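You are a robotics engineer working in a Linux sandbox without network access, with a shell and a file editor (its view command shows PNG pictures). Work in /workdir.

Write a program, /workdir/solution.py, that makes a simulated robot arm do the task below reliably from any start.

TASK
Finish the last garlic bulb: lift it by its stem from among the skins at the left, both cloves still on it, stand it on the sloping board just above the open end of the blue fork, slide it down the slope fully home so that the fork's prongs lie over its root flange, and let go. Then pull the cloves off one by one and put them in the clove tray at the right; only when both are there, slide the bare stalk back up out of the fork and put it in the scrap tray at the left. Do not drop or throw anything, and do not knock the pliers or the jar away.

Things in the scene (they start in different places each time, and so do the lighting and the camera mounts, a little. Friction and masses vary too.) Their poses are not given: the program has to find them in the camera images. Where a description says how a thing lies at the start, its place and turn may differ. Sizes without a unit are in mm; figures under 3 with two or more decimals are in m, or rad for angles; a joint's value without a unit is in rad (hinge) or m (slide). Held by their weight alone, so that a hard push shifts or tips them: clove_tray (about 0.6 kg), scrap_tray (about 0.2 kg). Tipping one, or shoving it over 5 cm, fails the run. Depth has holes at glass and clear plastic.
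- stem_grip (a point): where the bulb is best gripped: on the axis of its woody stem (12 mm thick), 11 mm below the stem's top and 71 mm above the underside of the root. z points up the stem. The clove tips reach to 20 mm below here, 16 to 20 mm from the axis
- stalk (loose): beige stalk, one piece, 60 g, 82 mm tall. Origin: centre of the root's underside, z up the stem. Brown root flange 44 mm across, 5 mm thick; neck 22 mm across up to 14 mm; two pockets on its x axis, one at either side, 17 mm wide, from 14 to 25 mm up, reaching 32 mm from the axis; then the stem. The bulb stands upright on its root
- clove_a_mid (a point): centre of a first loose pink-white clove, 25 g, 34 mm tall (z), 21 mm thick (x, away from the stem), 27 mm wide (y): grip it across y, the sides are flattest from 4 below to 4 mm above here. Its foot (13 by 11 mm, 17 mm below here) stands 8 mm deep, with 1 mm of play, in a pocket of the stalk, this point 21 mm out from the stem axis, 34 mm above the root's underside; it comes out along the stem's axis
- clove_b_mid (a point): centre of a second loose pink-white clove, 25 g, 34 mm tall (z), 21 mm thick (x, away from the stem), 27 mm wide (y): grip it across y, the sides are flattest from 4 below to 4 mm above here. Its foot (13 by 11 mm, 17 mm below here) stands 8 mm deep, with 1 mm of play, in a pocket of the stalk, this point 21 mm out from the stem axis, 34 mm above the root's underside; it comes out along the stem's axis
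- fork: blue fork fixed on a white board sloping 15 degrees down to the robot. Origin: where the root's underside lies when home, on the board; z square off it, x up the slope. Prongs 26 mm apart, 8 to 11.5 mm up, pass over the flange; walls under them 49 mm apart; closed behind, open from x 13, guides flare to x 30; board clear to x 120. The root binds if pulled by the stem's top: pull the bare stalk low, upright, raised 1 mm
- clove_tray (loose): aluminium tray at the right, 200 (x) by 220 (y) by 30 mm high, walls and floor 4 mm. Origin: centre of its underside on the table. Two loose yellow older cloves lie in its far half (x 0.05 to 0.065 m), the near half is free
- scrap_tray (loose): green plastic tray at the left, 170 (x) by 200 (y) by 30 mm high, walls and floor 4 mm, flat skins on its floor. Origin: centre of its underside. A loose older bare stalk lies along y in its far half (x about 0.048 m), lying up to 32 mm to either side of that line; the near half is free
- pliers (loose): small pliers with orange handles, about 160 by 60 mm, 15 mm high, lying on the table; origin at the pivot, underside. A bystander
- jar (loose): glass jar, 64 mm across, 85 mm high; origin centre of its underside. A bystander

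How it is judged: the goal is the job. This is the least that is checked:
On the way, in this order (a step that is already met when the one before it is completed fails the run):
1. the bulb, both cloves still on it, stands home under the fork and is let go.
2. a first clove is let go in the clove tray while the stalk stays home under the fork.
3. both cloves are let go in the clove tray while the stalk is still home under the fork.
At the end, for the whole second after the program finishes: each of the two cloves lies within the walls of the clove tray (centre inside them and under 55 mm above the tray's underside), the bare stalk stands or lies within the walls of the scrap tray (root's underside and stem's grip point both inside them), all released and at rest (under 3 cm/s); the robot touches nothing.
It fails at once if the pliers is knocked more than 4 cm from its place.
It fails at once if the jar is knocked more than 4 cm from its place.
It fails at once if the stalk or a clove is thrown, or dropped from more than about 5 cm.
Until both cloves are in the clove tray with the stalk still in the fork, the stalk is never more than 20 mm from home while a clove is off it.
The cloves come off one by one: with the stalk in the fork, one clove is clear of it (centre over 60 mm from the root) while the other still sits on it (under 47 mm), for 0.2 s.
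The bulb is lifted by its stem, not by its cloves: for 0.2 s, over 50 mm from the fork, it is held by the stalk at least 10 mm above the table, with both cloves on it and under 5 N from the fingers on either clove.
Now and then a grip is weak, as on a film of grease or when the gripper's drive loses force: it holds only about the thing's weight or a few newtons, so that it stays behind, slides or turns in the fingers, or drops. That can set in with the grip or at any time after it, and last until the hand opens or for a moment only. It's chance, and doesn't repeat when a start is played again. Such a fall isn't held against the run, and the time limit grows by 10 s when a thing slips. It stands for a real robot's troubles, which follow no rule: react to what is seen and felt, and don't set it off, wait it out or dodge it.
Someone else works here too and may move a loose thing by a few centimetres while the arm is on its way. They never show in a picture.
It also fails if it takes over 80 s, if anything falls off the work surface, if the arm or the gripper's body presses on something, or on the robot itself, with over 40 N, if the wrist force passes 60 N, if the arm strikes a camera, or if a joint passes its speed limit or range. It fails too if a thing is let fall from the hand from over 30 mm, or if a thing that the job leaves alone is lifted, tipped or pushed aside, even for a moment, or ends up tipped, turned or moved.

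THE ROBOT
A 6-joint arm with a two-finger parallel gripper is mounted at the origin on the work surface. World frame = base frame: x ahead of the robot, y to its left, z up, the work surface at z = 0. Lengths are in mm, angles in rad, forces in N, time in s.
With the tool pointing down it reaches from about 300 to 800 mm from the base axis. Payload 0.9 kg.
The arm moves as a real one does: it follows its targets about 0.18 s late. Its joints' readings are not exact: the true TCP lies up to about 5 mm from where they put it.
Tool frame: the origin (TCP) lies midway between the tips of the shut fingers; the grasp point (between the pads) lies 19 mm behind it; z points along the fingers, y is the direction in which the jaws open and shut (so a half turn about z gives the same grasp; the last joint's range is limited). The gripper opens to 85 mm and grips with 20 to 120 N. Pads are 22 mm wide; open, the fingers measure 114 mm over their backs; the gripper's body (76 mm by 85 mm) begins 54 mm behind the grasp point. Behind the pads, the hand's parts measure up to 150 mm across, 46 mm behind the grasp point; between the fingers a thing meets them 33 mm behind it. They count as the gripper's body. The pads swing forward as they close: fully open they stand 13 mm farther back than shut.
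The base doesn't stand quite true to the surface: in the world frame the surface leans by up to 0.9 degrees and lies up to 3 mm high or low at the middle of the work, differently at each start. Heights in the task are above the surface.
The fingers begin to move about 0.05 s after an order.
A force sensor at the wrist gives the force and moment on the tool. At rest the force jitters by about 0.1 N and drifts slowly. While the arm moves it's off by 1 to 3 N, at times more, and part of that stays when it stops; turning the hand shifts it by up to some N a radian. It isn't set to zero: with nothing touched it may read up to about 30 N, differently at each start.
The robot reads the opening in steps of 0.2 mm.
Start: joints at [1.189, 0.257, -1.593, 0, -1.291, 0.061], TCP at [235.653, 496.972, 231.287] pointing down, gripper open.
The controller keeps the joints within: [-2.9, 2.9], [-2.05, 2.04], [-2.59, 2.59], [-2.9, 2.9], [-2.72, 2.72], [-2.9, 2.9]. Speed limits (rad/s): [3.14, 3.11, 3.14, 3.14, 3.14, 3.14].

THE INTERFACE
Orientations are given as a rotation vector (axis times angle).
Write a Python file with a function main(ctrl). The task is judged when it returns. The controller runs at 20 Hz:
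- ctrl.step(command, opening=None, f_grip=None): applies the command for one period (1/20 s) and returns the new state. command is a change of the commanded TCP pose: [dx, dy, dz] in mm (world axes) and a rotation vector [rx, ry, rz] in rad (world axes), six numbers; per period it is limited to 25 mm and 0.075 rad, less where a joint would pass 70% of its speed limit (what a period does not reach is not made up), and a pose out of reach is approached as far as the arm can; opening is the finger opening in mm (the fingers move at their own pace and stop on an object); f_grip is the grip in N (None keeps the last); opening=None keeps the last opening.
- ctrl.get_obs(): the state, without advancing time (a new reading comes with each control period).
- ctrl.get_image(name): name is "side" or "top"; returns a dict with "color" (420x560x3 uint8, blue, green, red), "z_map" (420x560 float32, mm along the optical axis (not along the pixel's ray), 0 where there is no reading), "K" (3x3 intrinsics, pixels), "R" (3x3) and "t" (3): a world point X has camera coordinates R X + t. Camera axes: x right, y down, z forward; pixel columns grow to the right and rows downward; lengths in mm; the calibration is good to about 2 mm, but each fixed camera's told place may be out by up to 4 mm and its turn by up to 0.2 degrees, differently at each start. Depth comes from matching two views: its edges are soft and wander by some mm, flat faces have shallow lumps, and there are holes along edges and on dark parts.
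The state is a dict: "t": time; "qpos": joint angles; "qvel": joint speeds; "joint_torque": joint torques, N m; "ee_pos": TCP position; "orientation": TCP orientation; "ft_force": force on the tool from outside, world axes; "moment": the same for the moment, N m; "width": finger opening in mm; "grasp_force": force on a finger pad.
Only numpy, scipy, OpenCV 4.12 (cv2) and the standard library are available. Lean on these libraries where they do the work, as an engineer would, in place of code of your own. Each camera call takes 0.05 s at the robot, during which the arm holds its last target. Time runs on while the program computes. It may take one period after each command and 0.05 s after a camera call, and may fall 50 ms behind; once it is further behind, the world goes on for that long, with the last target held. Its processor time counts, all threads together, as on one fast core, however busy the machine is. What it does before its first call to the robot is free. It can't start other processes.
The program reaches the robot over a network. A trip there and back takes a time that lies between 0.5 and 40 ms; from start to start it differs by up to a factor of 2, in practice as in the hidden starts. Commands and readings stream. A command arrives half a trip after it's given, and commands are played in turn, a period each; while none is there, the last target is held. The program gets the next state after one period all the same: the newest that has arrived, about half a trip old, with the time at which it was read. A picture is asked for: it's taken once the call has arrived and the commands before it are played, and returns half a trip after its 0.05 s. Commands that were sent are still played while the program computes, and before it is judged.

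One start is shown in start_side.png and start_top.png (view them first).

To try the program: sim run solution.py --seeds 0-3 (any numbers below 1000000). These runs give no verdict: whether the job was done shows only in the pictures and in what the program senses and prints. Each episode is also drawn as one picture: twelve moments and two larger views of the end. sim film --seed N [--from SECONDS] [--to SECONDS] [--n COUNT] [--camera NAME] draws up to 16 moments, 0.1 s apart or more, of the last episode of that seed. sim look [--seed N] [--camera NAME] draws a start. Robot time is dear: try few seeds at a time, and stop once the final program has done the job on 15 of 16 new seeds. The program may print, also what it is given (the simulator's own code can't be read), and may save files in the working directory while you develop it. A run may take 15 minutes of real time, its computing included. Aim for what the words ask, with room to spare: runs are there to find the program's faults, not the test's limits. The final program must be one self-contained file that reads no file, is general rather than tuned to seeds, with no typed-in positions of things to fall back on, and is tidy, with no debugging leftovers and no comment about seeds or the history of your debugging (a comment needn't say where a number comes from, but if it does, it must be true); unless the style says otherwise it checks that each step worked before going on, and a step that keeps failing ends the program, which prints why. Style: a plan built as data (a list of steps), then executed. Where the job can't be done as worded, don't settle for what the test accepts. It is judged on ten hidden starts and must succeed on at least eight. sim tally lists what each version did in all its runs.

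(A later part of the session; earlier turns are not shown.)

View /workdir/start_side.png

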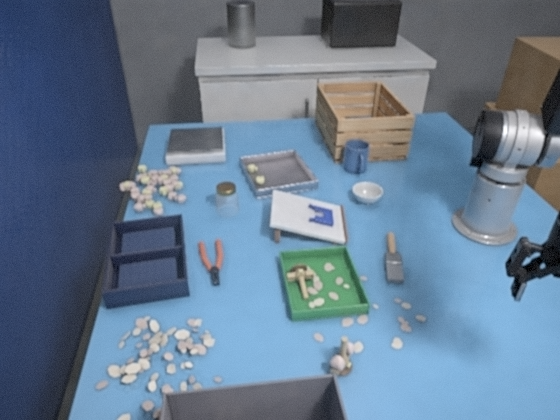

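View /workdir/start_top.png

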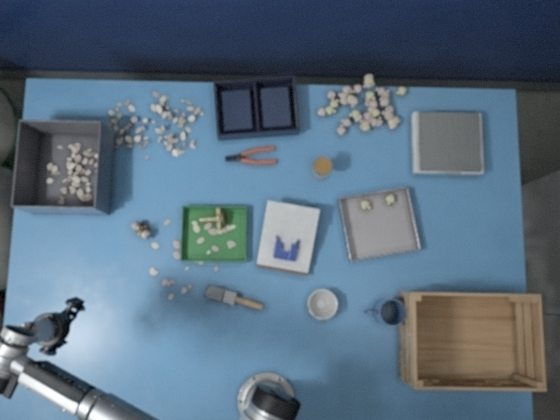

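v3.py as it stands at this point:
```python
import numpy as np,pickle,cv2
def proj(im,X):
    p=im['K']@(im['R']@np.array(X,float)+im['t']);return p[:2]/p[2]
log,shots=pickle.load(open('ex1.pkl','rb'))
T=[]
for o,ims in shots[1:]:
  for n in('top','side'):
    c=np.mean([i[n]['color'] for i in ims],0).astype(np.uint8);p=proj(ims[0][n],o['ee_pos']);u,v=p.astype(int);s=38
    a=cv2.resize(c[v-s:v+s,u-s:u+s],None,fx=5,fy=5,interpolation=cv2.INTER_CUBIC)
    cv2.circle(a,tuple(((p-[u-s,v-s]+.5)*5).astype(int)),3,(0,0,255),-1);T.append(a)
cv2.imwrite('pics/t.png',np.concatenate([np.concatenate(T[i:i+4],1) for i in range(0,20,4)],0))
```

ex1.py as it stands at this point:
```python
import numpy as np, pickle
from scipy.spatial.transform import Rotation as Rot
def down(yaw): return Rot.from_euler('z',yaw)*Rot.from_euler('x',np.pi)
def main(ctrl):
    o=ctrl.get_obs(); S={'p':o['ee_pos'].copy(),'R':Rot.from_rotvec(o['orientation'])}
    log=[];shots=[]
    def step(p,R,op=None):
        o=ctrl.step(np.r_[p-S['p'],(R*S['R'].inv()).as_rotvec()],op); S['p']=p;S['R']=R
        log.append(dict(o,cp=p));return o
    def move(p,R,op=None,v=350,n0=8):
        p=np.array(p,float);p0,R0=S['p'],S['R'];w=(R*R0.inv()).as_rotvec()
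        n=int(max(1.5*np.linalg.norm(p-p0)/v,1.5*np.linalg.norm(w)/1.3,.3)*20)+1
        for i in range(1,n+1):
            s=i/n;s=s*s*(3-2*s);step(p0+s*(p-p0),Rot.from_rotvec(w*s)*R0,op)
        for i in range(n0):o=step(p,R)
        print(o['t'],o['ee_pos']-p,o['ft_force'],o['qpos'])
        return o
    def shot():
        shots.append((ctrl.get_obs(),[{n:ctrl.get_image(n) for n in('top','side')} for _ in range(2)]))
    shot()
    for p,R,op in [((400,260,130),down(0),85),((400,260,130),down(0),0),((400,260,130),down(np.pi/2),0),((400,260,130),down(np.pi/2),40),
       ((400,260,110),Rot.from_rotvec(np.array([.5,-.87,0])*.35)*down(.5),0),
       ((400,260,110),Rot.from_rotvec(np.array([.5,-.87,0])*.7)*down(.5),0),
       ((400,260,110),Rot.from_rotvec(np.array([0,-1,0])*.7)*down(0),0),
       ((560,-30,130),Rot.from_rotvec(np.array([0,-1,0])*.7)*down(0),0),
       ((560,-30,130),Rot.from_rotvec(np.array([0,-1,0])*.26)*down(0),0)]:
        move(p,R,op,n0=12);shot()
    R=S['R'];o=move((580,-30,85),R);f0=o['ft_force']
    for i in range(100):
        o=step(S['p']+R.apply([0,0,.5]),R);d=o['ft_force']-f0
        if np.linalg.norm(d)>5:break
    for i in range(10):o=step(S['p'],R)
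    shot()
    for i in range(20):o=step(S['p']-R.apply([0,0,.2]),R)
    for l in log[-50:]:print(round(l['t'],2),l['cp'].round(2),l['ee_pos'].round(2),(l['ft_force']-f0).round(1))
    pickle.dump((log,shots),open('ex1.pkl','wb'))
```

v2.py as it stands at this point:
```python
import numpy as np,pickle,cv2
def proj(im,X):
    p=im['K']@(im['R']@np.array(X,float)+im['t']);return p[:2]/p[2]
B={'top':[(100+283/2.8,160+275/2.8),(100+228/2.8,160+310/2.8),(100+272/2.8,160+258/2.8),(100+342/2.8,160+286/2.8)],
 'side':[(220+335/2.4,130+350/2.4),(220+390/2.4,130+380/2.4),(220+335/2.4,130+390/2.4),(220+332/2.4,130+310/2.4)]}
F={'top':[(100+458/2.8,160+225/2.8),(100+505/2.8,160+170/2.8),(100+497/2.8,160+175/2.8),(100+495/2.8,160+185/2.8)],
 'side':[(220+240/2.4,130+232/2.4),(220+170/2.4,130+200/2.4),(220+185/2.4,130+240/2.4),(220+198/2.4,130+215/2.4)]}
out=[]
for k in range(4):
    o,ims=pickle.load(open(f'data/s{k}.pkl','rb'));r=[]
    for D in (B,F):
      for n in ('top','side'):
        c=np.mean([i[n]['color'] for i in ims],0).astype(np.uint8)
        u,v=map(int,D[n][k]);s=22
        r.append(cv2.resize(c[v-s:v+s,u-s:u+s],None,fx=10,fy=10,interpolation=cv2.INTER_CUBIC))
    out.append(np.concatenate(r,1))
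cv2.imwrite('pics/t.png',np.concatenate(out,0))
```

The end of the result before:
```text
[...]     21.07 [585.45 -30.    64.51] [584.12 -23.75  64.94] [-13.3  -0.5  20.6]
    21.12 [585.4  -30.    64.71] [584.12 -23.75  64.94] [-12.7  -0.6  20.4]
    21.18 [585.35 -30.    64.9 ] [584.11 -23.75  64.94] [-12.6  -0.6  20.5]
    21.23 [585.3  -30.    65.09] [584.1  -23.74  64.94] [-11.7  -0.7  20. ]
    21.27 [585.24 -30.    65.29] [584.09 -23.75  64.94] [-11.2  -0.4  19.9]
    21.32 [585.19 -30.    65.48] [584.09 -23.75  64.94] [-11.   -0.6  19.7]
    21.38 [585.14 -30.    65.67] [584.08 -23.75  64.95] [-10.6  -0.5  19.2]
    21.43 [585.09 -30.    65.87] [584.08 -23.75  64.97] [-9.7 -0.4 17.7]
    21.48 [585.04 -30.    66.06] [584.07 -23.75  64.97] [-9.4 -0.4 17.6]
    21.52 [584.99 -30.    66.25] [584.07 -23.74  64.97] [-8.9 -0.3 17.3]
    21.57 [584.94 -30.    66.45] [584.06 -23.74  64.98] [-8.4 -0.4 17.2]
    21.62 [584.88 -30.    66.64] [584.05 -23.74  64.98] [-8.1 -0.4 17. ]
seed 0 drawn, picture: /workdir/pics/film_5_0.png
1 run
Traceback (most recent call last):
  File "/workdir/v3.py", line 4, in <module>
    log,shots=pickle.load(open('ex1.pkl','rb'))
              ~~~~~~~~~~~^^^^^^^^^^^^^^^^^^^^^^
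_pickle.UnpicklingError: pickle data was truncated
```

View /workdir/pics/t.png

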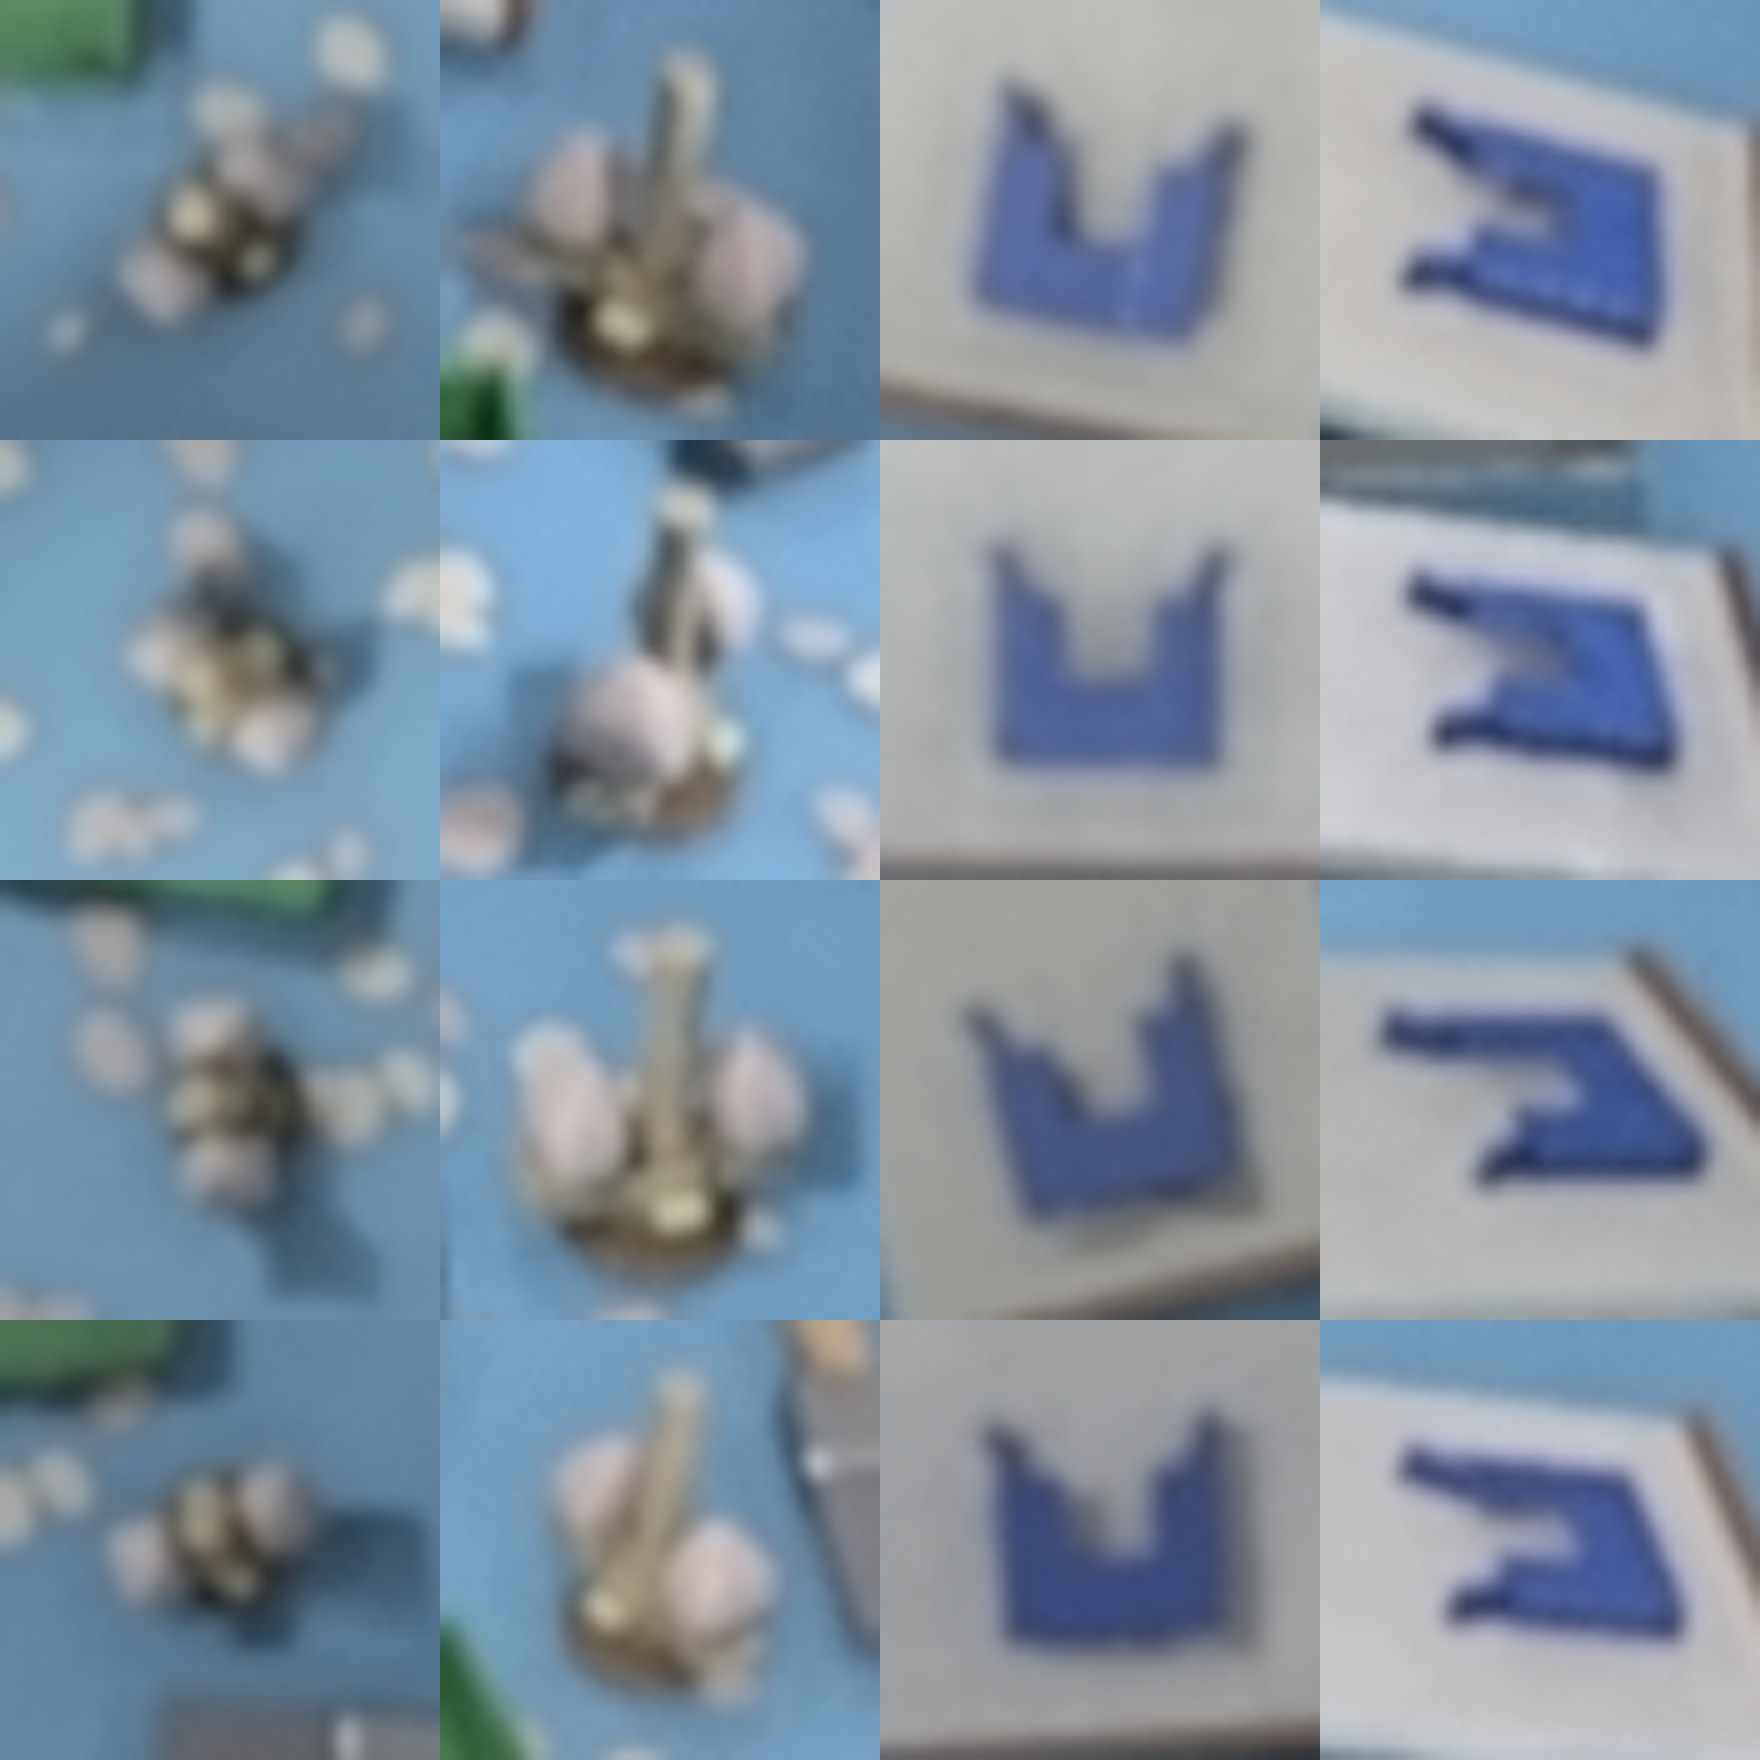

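```bash
cd /workdir; rm ex1.pkl; python3 - <<'E'
s=open('ex1.py').read()
a=s.index("    for p,R,op in");b=s.index("        move(p,R,op,n0")
s=s[:a]+"""    for p,R,op in [((400,260,130),down(0),85),((400,260,130),down(0),0),((400,260,130),down(np.pi/2),0),((400,260,130),down(np.pi/2),40),
       ((400,260,130),Rot.from_rotvec(np.array([.5,-.87,0])*.35)*down(.5),0),
       ((400,260,130),Rot.from_rotvec(np.array([.87,.5,0])*.5)*down(.5),0),
       ((560,-30,130),Rot.from_rotvec(np.array([0,-1,0])*.26)*down(np.pi/2),85),
       ((560,-30,130),Rot.from_rotvec(np.array([0,-1,0])*.26)*down(0),85),
       ((560,-30,130),Rot.from_rotvec(np.array([0,-1,0])*.26)*down(0),0)]:
"""+s[b:s.index("    for i in range(10):o=step")]+"""    for i in range(4):o=step(S['p'],R)
    for i in range(30):o=step(S['p']-R.apply([0,0,.25]),R)
    for i in range(8):o=step(S['p'],R)
    for d in ([0,0,-1],[0,0,1],[0,1,0],[0,-1,0]):
        step(S['p']+d,R)
        for i in range(9):o=step(S['p'],R)
    for l in log[-90:]:print(round(l['t'],2),l['cp'].round(2),l['ee_pos'].round(2),(l['ft_force']-f0).round(1))
    shot()
    pickle.dump(log,open('ex1log.pkl','wb'))
    for i,s in enumerate(shots):pickle.dump(s,open(f'ex1_{i}.pkl','wb'))
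"""
open('ex1.py','w').write(s)
E
sim run ex1.py --seeds 0; sed -i "s/^log,shots=.*/shots=[pickle.load(open(f'ex1_{i}.pkl','rb')) for i in range(11)]/" v3.py; python3 v3.py
```

View /workdir/pics/t.png

```text
seed 0: ran (26.98 s, 0.05 s of it while the program computed)
  peaks (forces smoothed over 0.04 s; joint_speed as a share of its limit): {'wrist_N': 32.7, 'joint_speed': 0.42}
  printed:
    2.25 [-0.1355982   0.88857743  0.81266528] [  8.72860335  15.67283122 -27.06269227] [ 6.47863938e-01  1.88680695e-01 -1.91335069e+00  5.26579099e-05
     -1.03810661e+00  6.47303779e-01]
    3.5167 [0.13248344 0.29113294 0.56667186] [  8.77623997  15.47122543 -27.10897121] [ 6.46950967e-01  1.89104513e-01 -1.91353755e+00 -7.14593529e-04
     -1.03801968e+00  6.47341879e-01]
    6.275 [ 0.33815813 -0.14883685  0.32353842] [  7.78459348  16.13293221 -26.77081097] [ 6.45951329e-01  1.89618828e-01 -1.91353284e+00 -7.11289336e-04
     -1.03801236e+00 -9.25260617e-01]
    7.5417 [0.02923357 0.19168046 0.25595111] [  7.80498271  16.50205365 -26.68346696] [ 6.45949556e-01  1.89616410e-01 -1.91353382e+00  1.01842936e-03
     -1.03801624e+00 -9.25374349e-01]
    9.75 [0.24586633 0.10393369 0.42513979] [  8.52269283  15.28036173 -26.38448699] [ 0.68100822 -0.03009349 -2.20881117 -0.09444152 -0.61733272  0.24955583]
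    11.4167 [-0.25190151  0.57388662  0.88011345] [  8.3146227   15.3907246  -26.94402426] [ 0.32733873  0.27142117 -1.85605003  0.53616351 -1.17432173 -0.42538077]
    13.825 [0.2327693  0.7313251  0.51814013] [  7.71491779  15.98519232 -26.80242909] [ 7.43099490e-03  2.14314438e-01 -1.90921963e+00 -6.18224845e-04
     -7.58580022e-01 -1.56359669e+00]
    16.5917 [ 0.10857658 -0.13420816  0.54313713] [  8.73269554  15.26417832 -26.44565575] [ 0.0067045   0.21316111 -1.91110655 -0.00278787 -0.75622778  0.00907336]
    17.85 [0.12522432 0.19895504 0.53875203] [  8.68578058  15.66582437 -26.60494122] [ 0.00730098  0.21316902 -1.91110676 -0.00279224 -0.75622819  0.00919233]
    18.9167 [-0.25075226  0.40977545  1.46526761] [  9.21655127  15.17344681 -26.44688027] [ 0.00745312  0.31855684 -1.89140782 -0.00319433 -0.66981249  0.00919594]
    20.87 [585.01 -30.    66.16] [584.66 -29.53  68.57] [-0.3  0.2  0.1]
    20.92 [585.14 -30.    65.67] [584.79 -29.52  68.09] [-0.7  0.2 -0.2]
    20.97 [585.27 -30.    65.19] [584.92 -29.53  67.61] [-0.3  0.  -0.2]
    21.02 [585.4  -30.    64.71] [585.04 -29.52  67.12] [-0.5  0.3  0.2]
    21.07 [585.53 -30.    64.22] [585.18 -29.52  66.64] [-0.3  0.1  0.1]
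    21.12 [585.66 -30.    63.74] [585.3  -29.52  66.16] [-0.3  0.3 -0.1]
    21.17 [585.78 -30.    63.26] [585.44 -29.51  65.68] [-0.4  0.2  0.6]
    21.22 [585.91 -30.    62.77] [585.56 -29.54  65.48] [-7.9 -0.8 12.1]
    21.27 [585.91 -30.    62.77] [585.59 -29.54  65.42] [-12.1  -0.9  17.2]
    21.32 [585.91 -30.    62.77] [585.61 -29.55  65.39] [-15.4  -0.9  21.1]
    21.37 [585.91 -30.    62.77] [585.63 -29.55  65.36] [-18.1  -1.1  24.9]
    21.42 [585.91 -30.    62.77] [585.64 -29.56  65.35] [-19.1  -1.1  26.1]
    21.47 [585.85 -30.    63.01] [585.64 -29.56  65.35] [-19.5  -1.2  26.5]
    21.52 [585.78 -30.    63.26] [585.64 -29.55  65.35] [-19.6  -1.2  27. ]
    21.57 [585.72 -30.    63.5 ] [585.64 -29.56  65.35] [-19.4  -1.   26.8]
    21.62 [585.66 -30.    63.74] [585.64 -29.56  65.35] [-19.   -1.1  26.5]
    21.67 [585.59 -30.    63.98] [585.63 -29.55  65.35] [-18.7  -1.1  26.4]
    21.72 [585.53 -30.    64.22] [585.62 -29.56  65.35] [-17.7  -1.1  26. ]
    21.77 [585.46 -30.    64.46] [585.62 -29.56  65.35] [-17.7  -1.   26. ]
    21.82 [585.4  -30.    64.71] [585.62 -29.56  65.36] [-16.9  -1.1  25.6]
    21.87 [585.33 -30.    64.95] [585.61 -29.56  65.36] [-16.2  -1.1  25.3]
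    21.92 [585.27 -30.    65.19] [585.6  -29.55  65.37] [-15.4  -1.1  23.1]
    21.97 [585.21 -30.    65.43] [585.6  -29.55  65.38] [-14.7  -1.1  22.7]
    22.02 [585.14 -30.    65.67] [585.6  -29.55  65.38] [-14.1  -1.1  22.3]
    22.07 [585.08 -30.    65.91] [585.59 -29.55  65.38] [-13.4  -1.1  22.2]
    22.12 [585.01 -30.    66.16] [585.58 -29.55  65.38] [-12.9  -1.1  21.9]
    22.17 [584.95 -30.    66.4 ] [585.58 -29.55  65.39] [-12.6  -1.   21.1]
    22.22 [584.88 -30.    66.64] [585.57 -29.55  65.4 ] [-11.4  -1.   19.4]
    22.27 [584.82 -30.    66.88] [585.56 -29.55  65.4 ] [-10.8  -0.9  19.2]
    22.32 [584.76 -30.    67.12] [585.55 -29.55  65.43] [-9.5 -0.7 16.3]
    22.37 [584.69 -30.    67.36] [585.54 -29.54  65.47] [-7.9 -0.3 12.6]
    22.42 [584.63 -30.    67.6 ] [585.54 -29.54  65.49] [-6.9 -0.4 10.6]
    22.47 [584.56 -30.    67.85] [585.53 -29.54  65.53] [-5.8 -0.2  7.9]
    22.52 [584.5  -30.    68.09] [585.52 -29.53  65.56] [-4.5  0.1  5.6]
    22.57 [584.43 -30.    68.33] [585.5  -29.53  65.61] [-3.2 -0.   3.3]
    22.62 [584.37 -30.    68.57] [585.56 -29.52  65.79] [-0.6  0.3  0.2]
    22.67 [584.31 -30.    68.81] [585.71 -29.52  66.29] [-0.3  0.1  0.1]
    22.72 [584.24 -30.    69.05] [585.66 -29.52  66.99] [-0.2  0.1  0. ]
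    22.77 [584.18 -30.    69.3 ] [585.64 -29.52  67.8 ] [-0.4  0.2  0.3]
    22.82 [584.11 -30.    69.54] [585.67 -29.52  68.59] [-0.   0.7 -0.1]
    22.87 [584.05 -30.    69.78] [585.67 -29.52  69.28] [0.1 0.8 0.1]
    22.92 [583.98 -30.    70.02] [585.67 -29.52  69.86] [-0.3  0.4  0.3]
    22.97 [583.98 -30.    70.02] [585.64 -29.52  70.34] [-0.6  0.   0. ]
    23.02 [583.98 -30.    70.02] [585.6  -29.52  70.74] [-0.5  0.2  0.3]
    23.07 [583.98 -30.    70.02] [585.58 -29.53  71.06] [-0.6 -0.1  0.4]
    23.12 [583.98 -30.    70.02] [585.41 -29.53  71.16] [-0.3  0.   0.2]
    23.17 [583.98 -30.    70.02] [585.09 -29.53  71.06] [-0.4  0.2 -0. ]
    23.22 [583.98 -30.    70.02] [584.81 -29.53  70.93] [-0.5  0.3  0. ]
    23.27 [583.98 -30.    70.02] [584.63 -29.53  70.82] [-0.5  0.2 -0. ]
    23.32 [583.98 -30.    70.02] [584.5  -29.53  70.75] [-0.4  0.3  0. ]
    23.37 [583.98 -30.    69.02] [584.41 -29.54  70.69] [-0.3  0.3  0.2]
    23.42 [583.98 -30.    69.02] [584.35 -29.54  70.66] [-0.5  0.3  0.1]
    23.47 [583.98 -30.    69.02] [584.25 -29.54  70.58] [-0.4  0.2 -0. ]
    23.52 [583.98 -30.    69.02] [584.11 -29.63  70.48] [-0.5  0.5  0. ]
    23.57 [583.98 -30.    69.02] [584.   -29.73  70.4 ] [-0.2  0.2 -0. ]
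    23.62 [583.98 -30.    69.02] [583.93 -29.79  70.35] [-0.4  0.1 -0.1]
    23.67 [583.98 -30.    69.02] [583.9  -29.81  70.33] [-0.5  0.  -0.1]
    23.72 [583.98 -30.    69.02] [583.87 -29.82  70.31] [-0.5  0.2  0.1]
    23.77 [583.98 -30.    69.02] [583.87 -29.82  70.3 ] [-0.4  0.   0. ]
    23.82 [583.98 -30.    69.02] [583.85 -29.82  70.29] [-0.4  0.  -0.1]
    23.87 [583.98 -30.    70.02] [583.85 -29.82  70.29] [-0.5  0.2  0. ]
    23.92 [583.98 -30.    70.02] [583.84 -29.82  70.28] [-0.4 -0.   0. ]
    23.97 [583.98 -30.    70.02] [583.84 -29.82  70.29] [-0.4  0.1 -0. ]
    24.02 [583.98 -30.    70.02] [583.84 -29.82  70.29] [-0.5  0.1 -0.1]
    24.07 [583.98 -30.    70.02] [583.84 -29.82  70.29] [-0.5  0.1  0.1]
    24.12 [583.98 -30.    70.02] [583.84 -29.82  70.28] [-0.4  0.1  0.1]
    24.17 [583.98 -30.    70.02] [583.84 -29.82  70.29] [-0.4  0.1 -0. ]
    24.22 [583.98 -30.    70.02] [583.84 -29.82  70.28] [-0.3  0.1  0.1]
    24.27 [583.98 -30.    70.02] [583.84 -29.82  70.29] [-0.5  0.1  0. ]
    24.32 [583.98 -30.    70.02] [583.85 -29.82  70.29] [-0.4  0.1 -0.1]
    24.37 [583.98 -29.    70.02] [583.84 -29.82  70.29] [-0.4  0.2 -0. ]
    24.42 [583.98 -29.    70.02] [583.84 -29.82  70.29] [-0.4  0.1 -0. ]
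    24.47 [583.98 -29.    70.02] [583.84 -29.82  70.29] [-0.4  0.   0. ]
    24.52 [583.98 -29.    70.02] [583.84 -29.82  70.29] [-0.5  0.   0.1]
    24.57 [583.98 -29.    70.02] [583.84 -29.82  70.29] [-0.3  0.2  0. ]
    24.62 [583.98 -29.    70.02] [583.84 -29.82  70.28] [-0.4  0.3 -0. ]
    24.67 [583.98 -29.    70.02] [583.85 -29.82  70.29] [-0.5  0.2 -0. ]
    24.72 [583.98 -29.    70.02] [583.84 -29.82  70.29] [-0.5  0.1 -0.1]
    24.77 [583.98 -29.    70.02] [583.84 -29.82  70.28] [-0.5  0.1 -0. ]
    24.82 [583.98 -29.    70.02] [583.84 -29.82  70.29] [-0.6  0.2  0. ]
    24.87 [583.98 -30.    70.02] [583.84 -29.82  70.28] [-0.4  0.1 -0. ]
    24.92 [583.98 -30.    70.02] [583.84 -29.82  70.29] [-0.5  0.2  0. ]
    24.97 [583.98 -30.    70.02] [583.84 -29.82  70.29] [-0.5  0.3  0.1]
    25.02 [583.98 -30.    70.02] [583.84 -29.82  70.28] [-0.5  0.4  0.1]
    25.07 [583.98 -30.    70.02] [583.84 -29.82  70.28] [-0.4  0.3  0.1]
    25.12 [583.98 -30.    70.02] [583.84 -29.82  70.28] [-0.6  0.   0. ]
    25.17 [583.98 -30.    70.02] [583.84 -29.82  70.29] [-0.5  0.2 -0.1]
    25.22 [583.98 -30.    70.02] [583.84 -29.82  70.28] [-0.4  0.1  0.1]
    25.27 [583.98 -30.    70.02] [583.85 -29.82  70.29] [-0.5  0.1 -0.1]
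    25.32 [583.98 -30.    70.02] [583.84 -29.82  70.29] [-0.4  0.2 -0. ]
seed 0 drawn, picture: /workdir/pics/film_6_0.png
1 run
```

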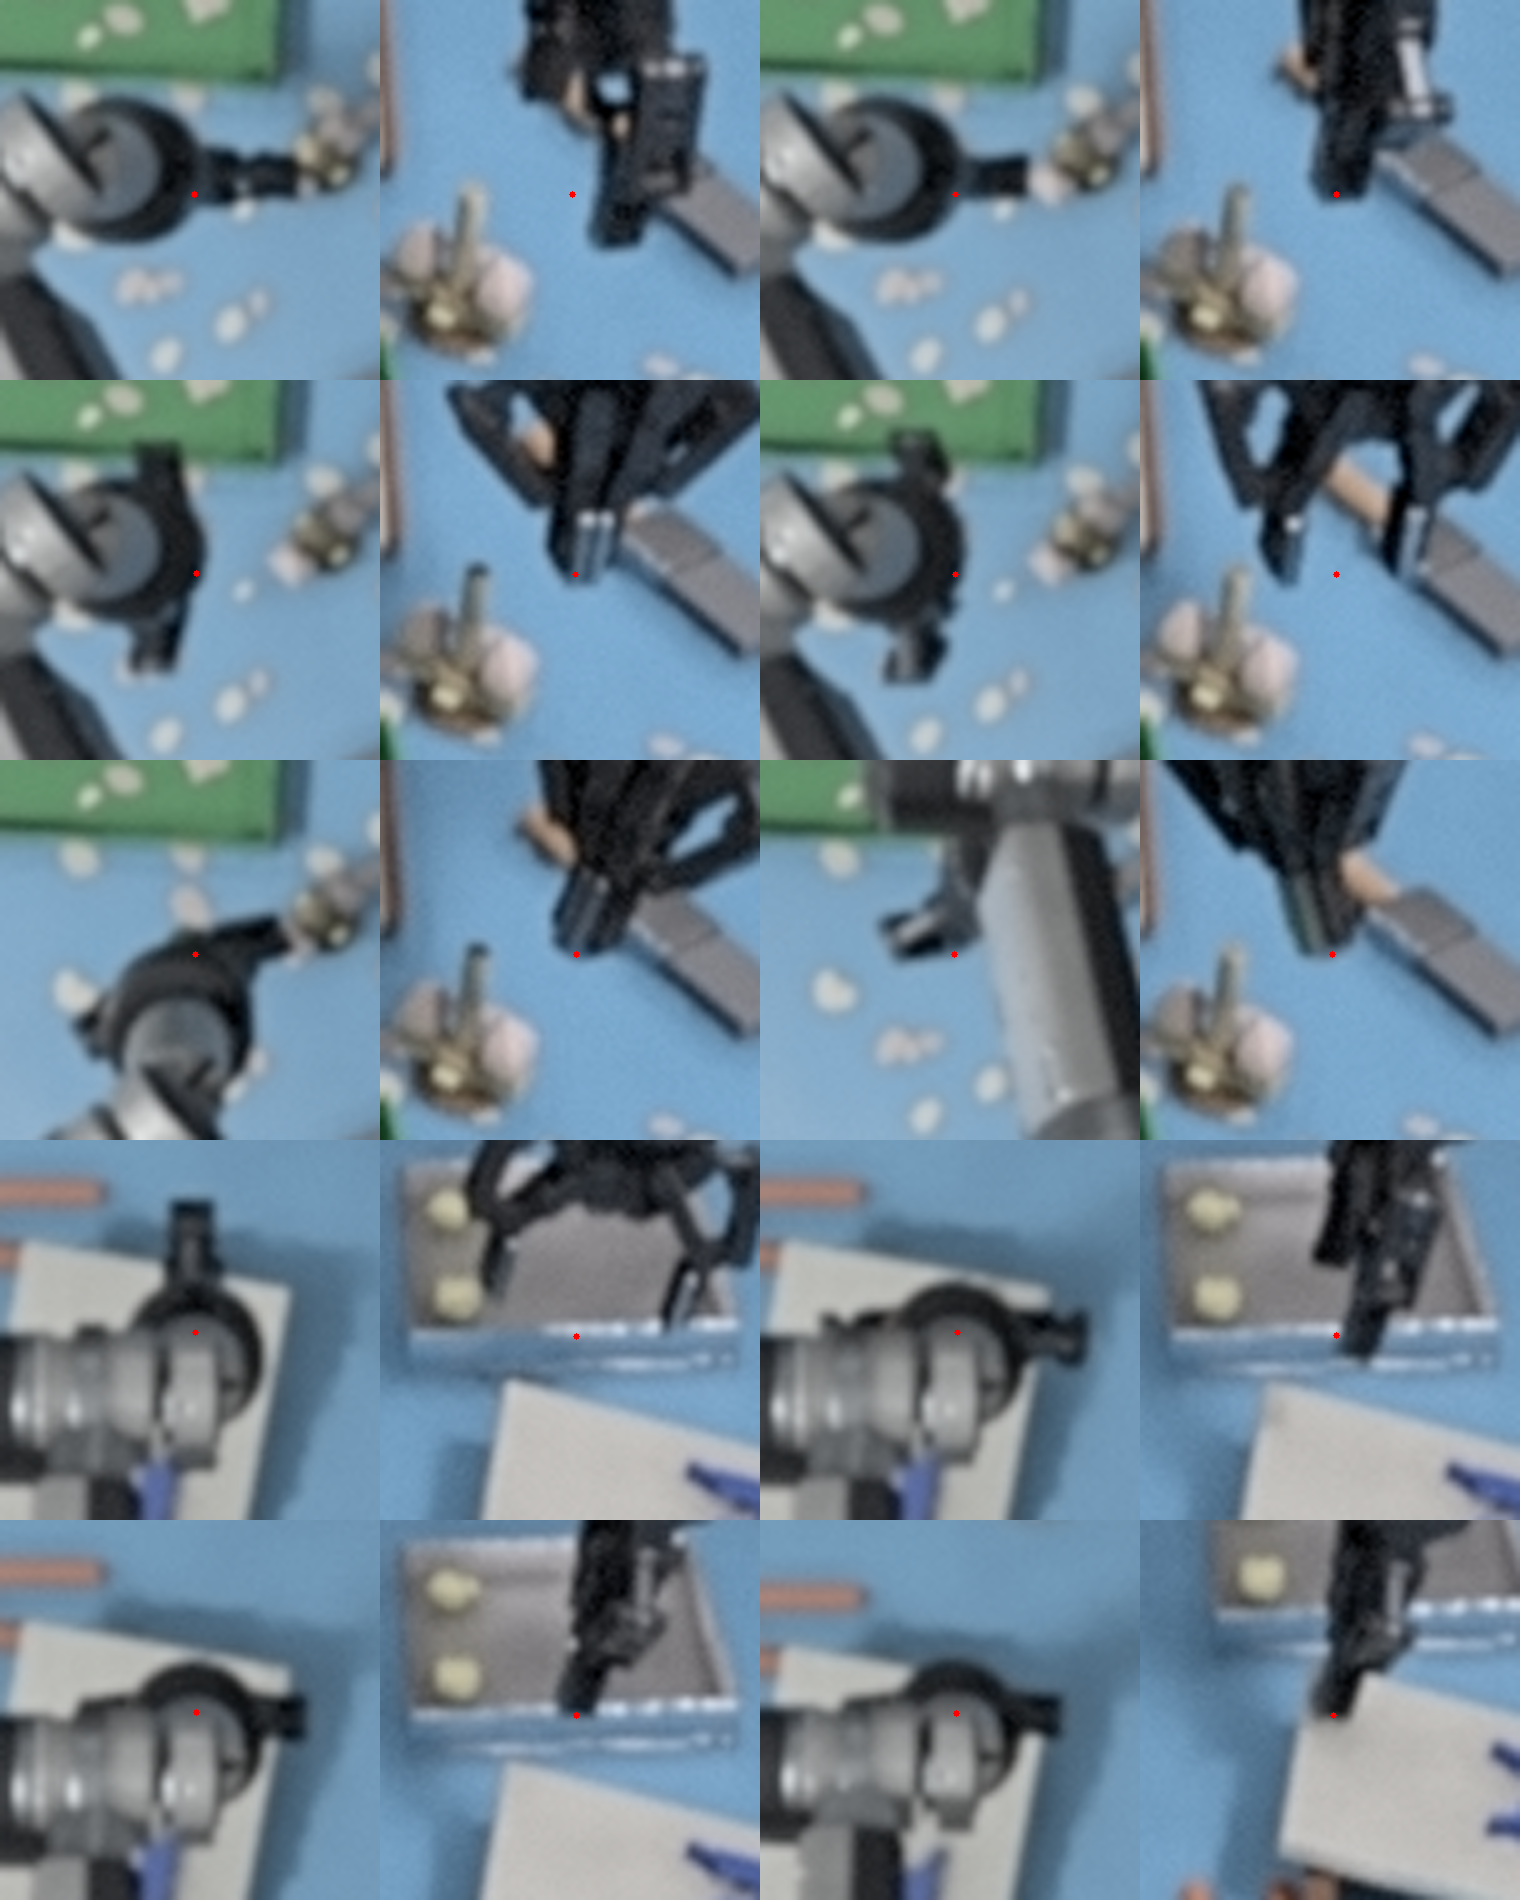

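```bash
cd /workdir; cat > v4.py <<'E'
import numpy as np,pickle,cv2
exec(open('v2.py').read().split('out=[]')[0])
out=[]
for k in range(4):
    o,ims=pickle.load(open(f'data/s{k}.pkl','rb'));r=[]
    for D,n in ((B,'top'),(B,'side'),(F,'side')):
        c=np.mean([i[n]['color'] for i in ims[:3]],0)
        u,v=map(int,F[n][k]); w=c[v-14:v-8,u-24:u-20].mean((0,1)) if n=='side' else c[v-25:v-18,u-4:u+4].mean((0,1))
        c=c/w*180;s_=c.sum(-1)+15
        a=(c[...,2]-c[...,1])/s_;b=(c[...,1]-c[...,0])/s_
        u,v=map(int,D[n][k]);s=22
        for f in(a,b):
            r.append(cv2.resize(cv2.applyColorMap(np.clip(f*1000+128,0,255).astype(np.uint8)[v-s:v+s,u-s:u+s],cv2.COLORMAP_TURBO),None,fx=7,fy=7,interpolation=0))
        print(k,n,w.round(),np.median(a[150:400,100:450]).round(3),np.median(b[150:400,100:450]).round(3))
        if k==2 and D is B and n=='side':
            np.set_printoptions(linewidth=250);print((a[v-20:v+20:2,u-16:u+16]*100).round().astype(int));print((b[v-20:v+20:2,u-16:u+16]*100).round().astype(int))
        if D is F: print(a[v+3,u+6],b[v+3,u+6])
    out.append(np.concatenate(r,1))
cv2.imwrite('pics/t.png',np.concatenate(out,0))
E
python3 v4.py
```

View /workdir/pics/t.png

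```text
0 top [184. 189. 188.] -0.079 -0.07
0 side [189. 192. 195.] -0.088 -0.078
0 side [189. 192. 195.] -0.088 -0.078
-0.08058608106159365 -0.22335010581690848
1 top [187. 188. 185.] -0.079 -0.061
1 side [209. 205. 204.] -0.086 -0.064
1 side [209. 205. 204.] -0.086 -0.064
-0.08158665254810697 -0.20607572246171643
2 top [158. 162. 160.] -0.082 -0.072
2 side [180. 177. 172.] -0.082 -0.065
[[-9 -9 -9 -9 -9 -9 -9 -9 -9 -9 -9 -9 -8 -8 -8 -8 -8 -7 -7 -8 -8 -9 -9 -9 -9 -9 -9 -9 -9 -9 -9 -9]
 [-9 -9 -9 -9 -9 -9 -9 -9 -9 -8 -8 -7 -6 -5 -5 -4 -4 -3 -4 -4 -5 -7 -8 -8 -9 -9 -9 -9 -9 -9 -9 -9]
 [-9 -9 -9 -9 -9 -9 -9 -9 -8 -8 -6 -4 -3 -1 -1  0  1  1  0 -1 -3 -5 -7 -8 -9 -9 -9 -9 -9 -9 -9 -9]
 [-9 -9 -9 -9 -9 -9 -9 -9 -9 -8 -6 -5 -3 -1  0  1  2  2  1  0 -2 -5 -6 -8 -9 -9 -9 -9 -9 -9 -9 -9]
 [-9 -9 -9 -9 -9 -9 -9 -9 -9 -8 -8 -7 -5 -4 -2  0  1  1  0 -2 -4 -6 -7 -8 -8 -9 -9 -9 -9 -9 -9 -9]
 [-8 -8 -8 -8 -7 -7 -7 -8 -8 -8 -8 -8 -7 -5 -3 -1  0  1  0 -2 -4 -5 -7 -7 -8 -8 -8 -8 -8 -9 -9 -9]
 [-7 -6 -5 -4 -3 -3 -4 -5 -6 -7 -8 -7 -7 -5 -3 -1  0  0 -1 -2 -3 -4 -4 -4 -4 -4 -5 -6 -7 -8 -8 -8]
 [-6 -4 -2 -1  0  0  0 -1 -2 -4 -5 -6 -5 -4 -2  0  1  1  0  0 -1 -1  0  0  0  0 -1 -2 -4 -6 -7 -8]
 [-5 -3 -1  0  1  2  2  1  0 -1 -2 -3 -2 -2  0  1  2  2  1  1  1  2  2  2  2  2  1  1 -1 -3 -5 -7]
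 [-6 -3 -1  1  2  2  3  2  2  2  1  1  1  1  2  2  2  2  2  1  2  2  2  3  3  2  2  2  1 -1 -3 -6]
 [-5 -3 -1  1  2  3  3  3  3  2  2  2  2  3  3  3  3  2  2  2  2  2  2  2  3  3  2  2  1  0 -2 -5]
 [-5 -3  0  1  2  3  2  3  3  3  3  3  3  4  4  3  3  3  3  3  3  3  3  2  2  2  2  1  1  0 -2 -5]
 [-4 -2  0  1  2  2  2  3  2  2  2  2  3  4  4  4  3  3  3  4  3  3  3  2  2  2  1  0 -1 -2 -5 -7]
 [-4 -2  0  1  2  2  2  2  2  2  2  2  3  4  4  3  3  3  3  3  3  3  2  2  1  0 -1 -2 -4 -5 -7 -8]
 [-5 -3 -1  0  1  2  2  2  2  2  2  2  2  3  3  3  3  3  2  2  2  2  1  0 -1 -2 -3 -5 -6 -7 -8 -9]
 [-7 -5 -3 -2  0  1  1  2  2  2  2  2  3  3  3  2  2  2  2  2  2  2  2  0 -1 -2 -3 -5 -6 -7 -8 -8]
 [-8 -7 -6 -5 -4 -3 -1  0  2  4  4  4  4  4  4  3  2  2  2  2  3  4  3  1  0 -1 -2 -3 -5 -7 -8 -8]
 [-8 -8 -8 -8 -7 -6 -5 -3 -1  2  3  4  5  5  5  5  4  4  4  4  3  2  1 -1 -2 -3 -4 -5 -6 -7 -8 -8]
 [-9 -9 -9 -9 -8 -8 -7 -5 -4 -3 -1  0  1  2  2  2  2  2  1  0 -1 -2 -4 -5 -6 -7 -7 -7 -8 -8 -8 -9]
 [-9 -9 -9 -9 -9 -8 -8 -8 -6 -6 -4 -4 -3 -2 -2 -2 -2 -3 -4 -5 -6 -6 -7 -7 -8 -8 -8 -8 -9 -9 -9 -9]]
[[-7 -7 -7 -7 -7 -7 -7 -7 -7 -7 -7 -7 -7 -7 -6 -6 -6 -6 -6 -6 -6 -7 -7 -7 -7 -7 -7 -7 -7 -7 -7 -7]
 [-7 -7 -7 -7 -7 -7 -7 -7 -7 -7 -6 -6 -5 -5 -4 -3 -3 -2 -2 -3 -4 -5 -6 -7 -7 -7 -7 -7 -7 -7 -7 -7]
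 [-7 -7 -7 -7 -7 -7 -7 -7 -7 -6 -5 -4 -3 -2 -1  0  1  1  1  0 -1 -3 -5 -6 -7 -7 -7 -7 -7 -7 -7 -7]
 [-7 -7 -7 -7 -7 -7 -7 -7 -7 -6 -5 -4 -3 -2  0  1  2  3  2  1 -1 -3 -5 -6 -7 -7 -7 -7 -7 -7 -7 -7]
 [-7 -7 -7 -7 -7 -7 -7 -7 -7 -7 -6 -6 -5 -3 -2  0  2  2  2  0 -2 -4 -5 -6 -7 -7 -7 -7 -7 -7 -7 -7]
 [-6 -6 -6 -6 -6 -6 -6 -6 -7 -7 -6 -6 -5 -4 -2  0  1  2  1 -1 -3 -4 -5 -6 -6 -6 -6 -7 -7 -7 -7 -7]
 [-6 -5 -4 -3 -3 -3 -3 -4 -5 -6 -6 -6 -5 -4 -2  0  2  2  1 -1 -2 -3 -4 -4 -4 -4 -5 -5 -6 -6 -7 -7]
 [-5 -3 -2 -1  0  0 -1 -1 -2 -4 -5 -5 -4 -3 -1  1  2  2  2  0 -1 -1 -2 -1 -1 -1 -2 -3 -4 -5 -6 -6]
 [-5 -3 -1  0  0  1  1  0 -1 -1 -2 -3 -2 -1  1  2  3  3  2  1  1  0  0  0  0  0  0 -1 -2 -3 -5 -6]
 [-5 -3 -2  0  0  1  1  1  0  0  0  0  0  1  2  3  3  3  2  1  1  1  1  1  1  0  0  0 -1 -2 -4 -5]
 [-5 -3 -2  0  0  1  1  1  1  1  1  1  2  3  4  4  4  3  3  2  1  1  1  1  1  0  0  0 -1 -2 -3 -5]
 [-5 -3 -1  0  0  1  1  1  1  1  1  1  2  4  5  5  4  4  4  3  3  2  1  1  1  0  0  0 -1 -2 -3 -5]
 [-4 -2  0  0  1  1  1  1  1  1  1  1  2  4  5  5  5  5  5  5  4  4  3  2  1  1  0  0 -1 -2 -4 -6]
 [-3 -1  0  1  1  1  1  1  1  1  1  2  3  5  6  5  5  5  5  5  5  5  3  2  1  1  0 -1 -3 -4 -5 -6]
 [-4 -2  0  1  2  2  2  2  2  3  3  4  4  5  5  5  6  6  6  6  5  5  3  2  0 -1 -2 -3 -5 -5 -7 -7]
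 [-5 -4 -2 -1  1  1  2  3  3  4  4  5  5  5  6  6  5  5  5  5  5  6  6  2  0 -1 -3 -4 -5 -6 -6 -6]
 [-6 -6 -5 -3 -2 -2  0  2  3  5  6  6  6  7  7  6  5  5  5  5  6  7  5  2  0 -1 -2 -3 -4 -6 -6 -6]
 [-7 -7 -6 -6 -5 -5 -4 -2  0  2  3  4  5  5  6  6  7  7  7  6  5  3  1 -1 -2 -2 -3 -4 -5 -6 -6 -7]
 [-7 -7 -7 -7 -7 -6 -5 -5 -4 -2 -1  0  1  2  2  2  2  2  2  1 -1 -2 -3 -4 -5 -5 -6 -6 -6 -6 -7 -7]
 [-7 -7 -7 -7 -7 -7 -6 -6 -5 -5 -4 -3 -3 -2 -2 -2 -2 -3 -3 -4 -4 -5 -6 -6 -6 -6 -6 -6 -7 -7 -7 -7]]
2 side [180. 177. 172.] -0.082 -0.065
-0.07119482560858165 -0.20695960176142056
3 top [163. 161. 159.] -0.082 -0.064
3 side [192. 191. 192.] -0.085 -0.063
3 side [192. 191. 192.] -0.085 -0.063
-0.06316129547367891 -0.20672904449908253
```

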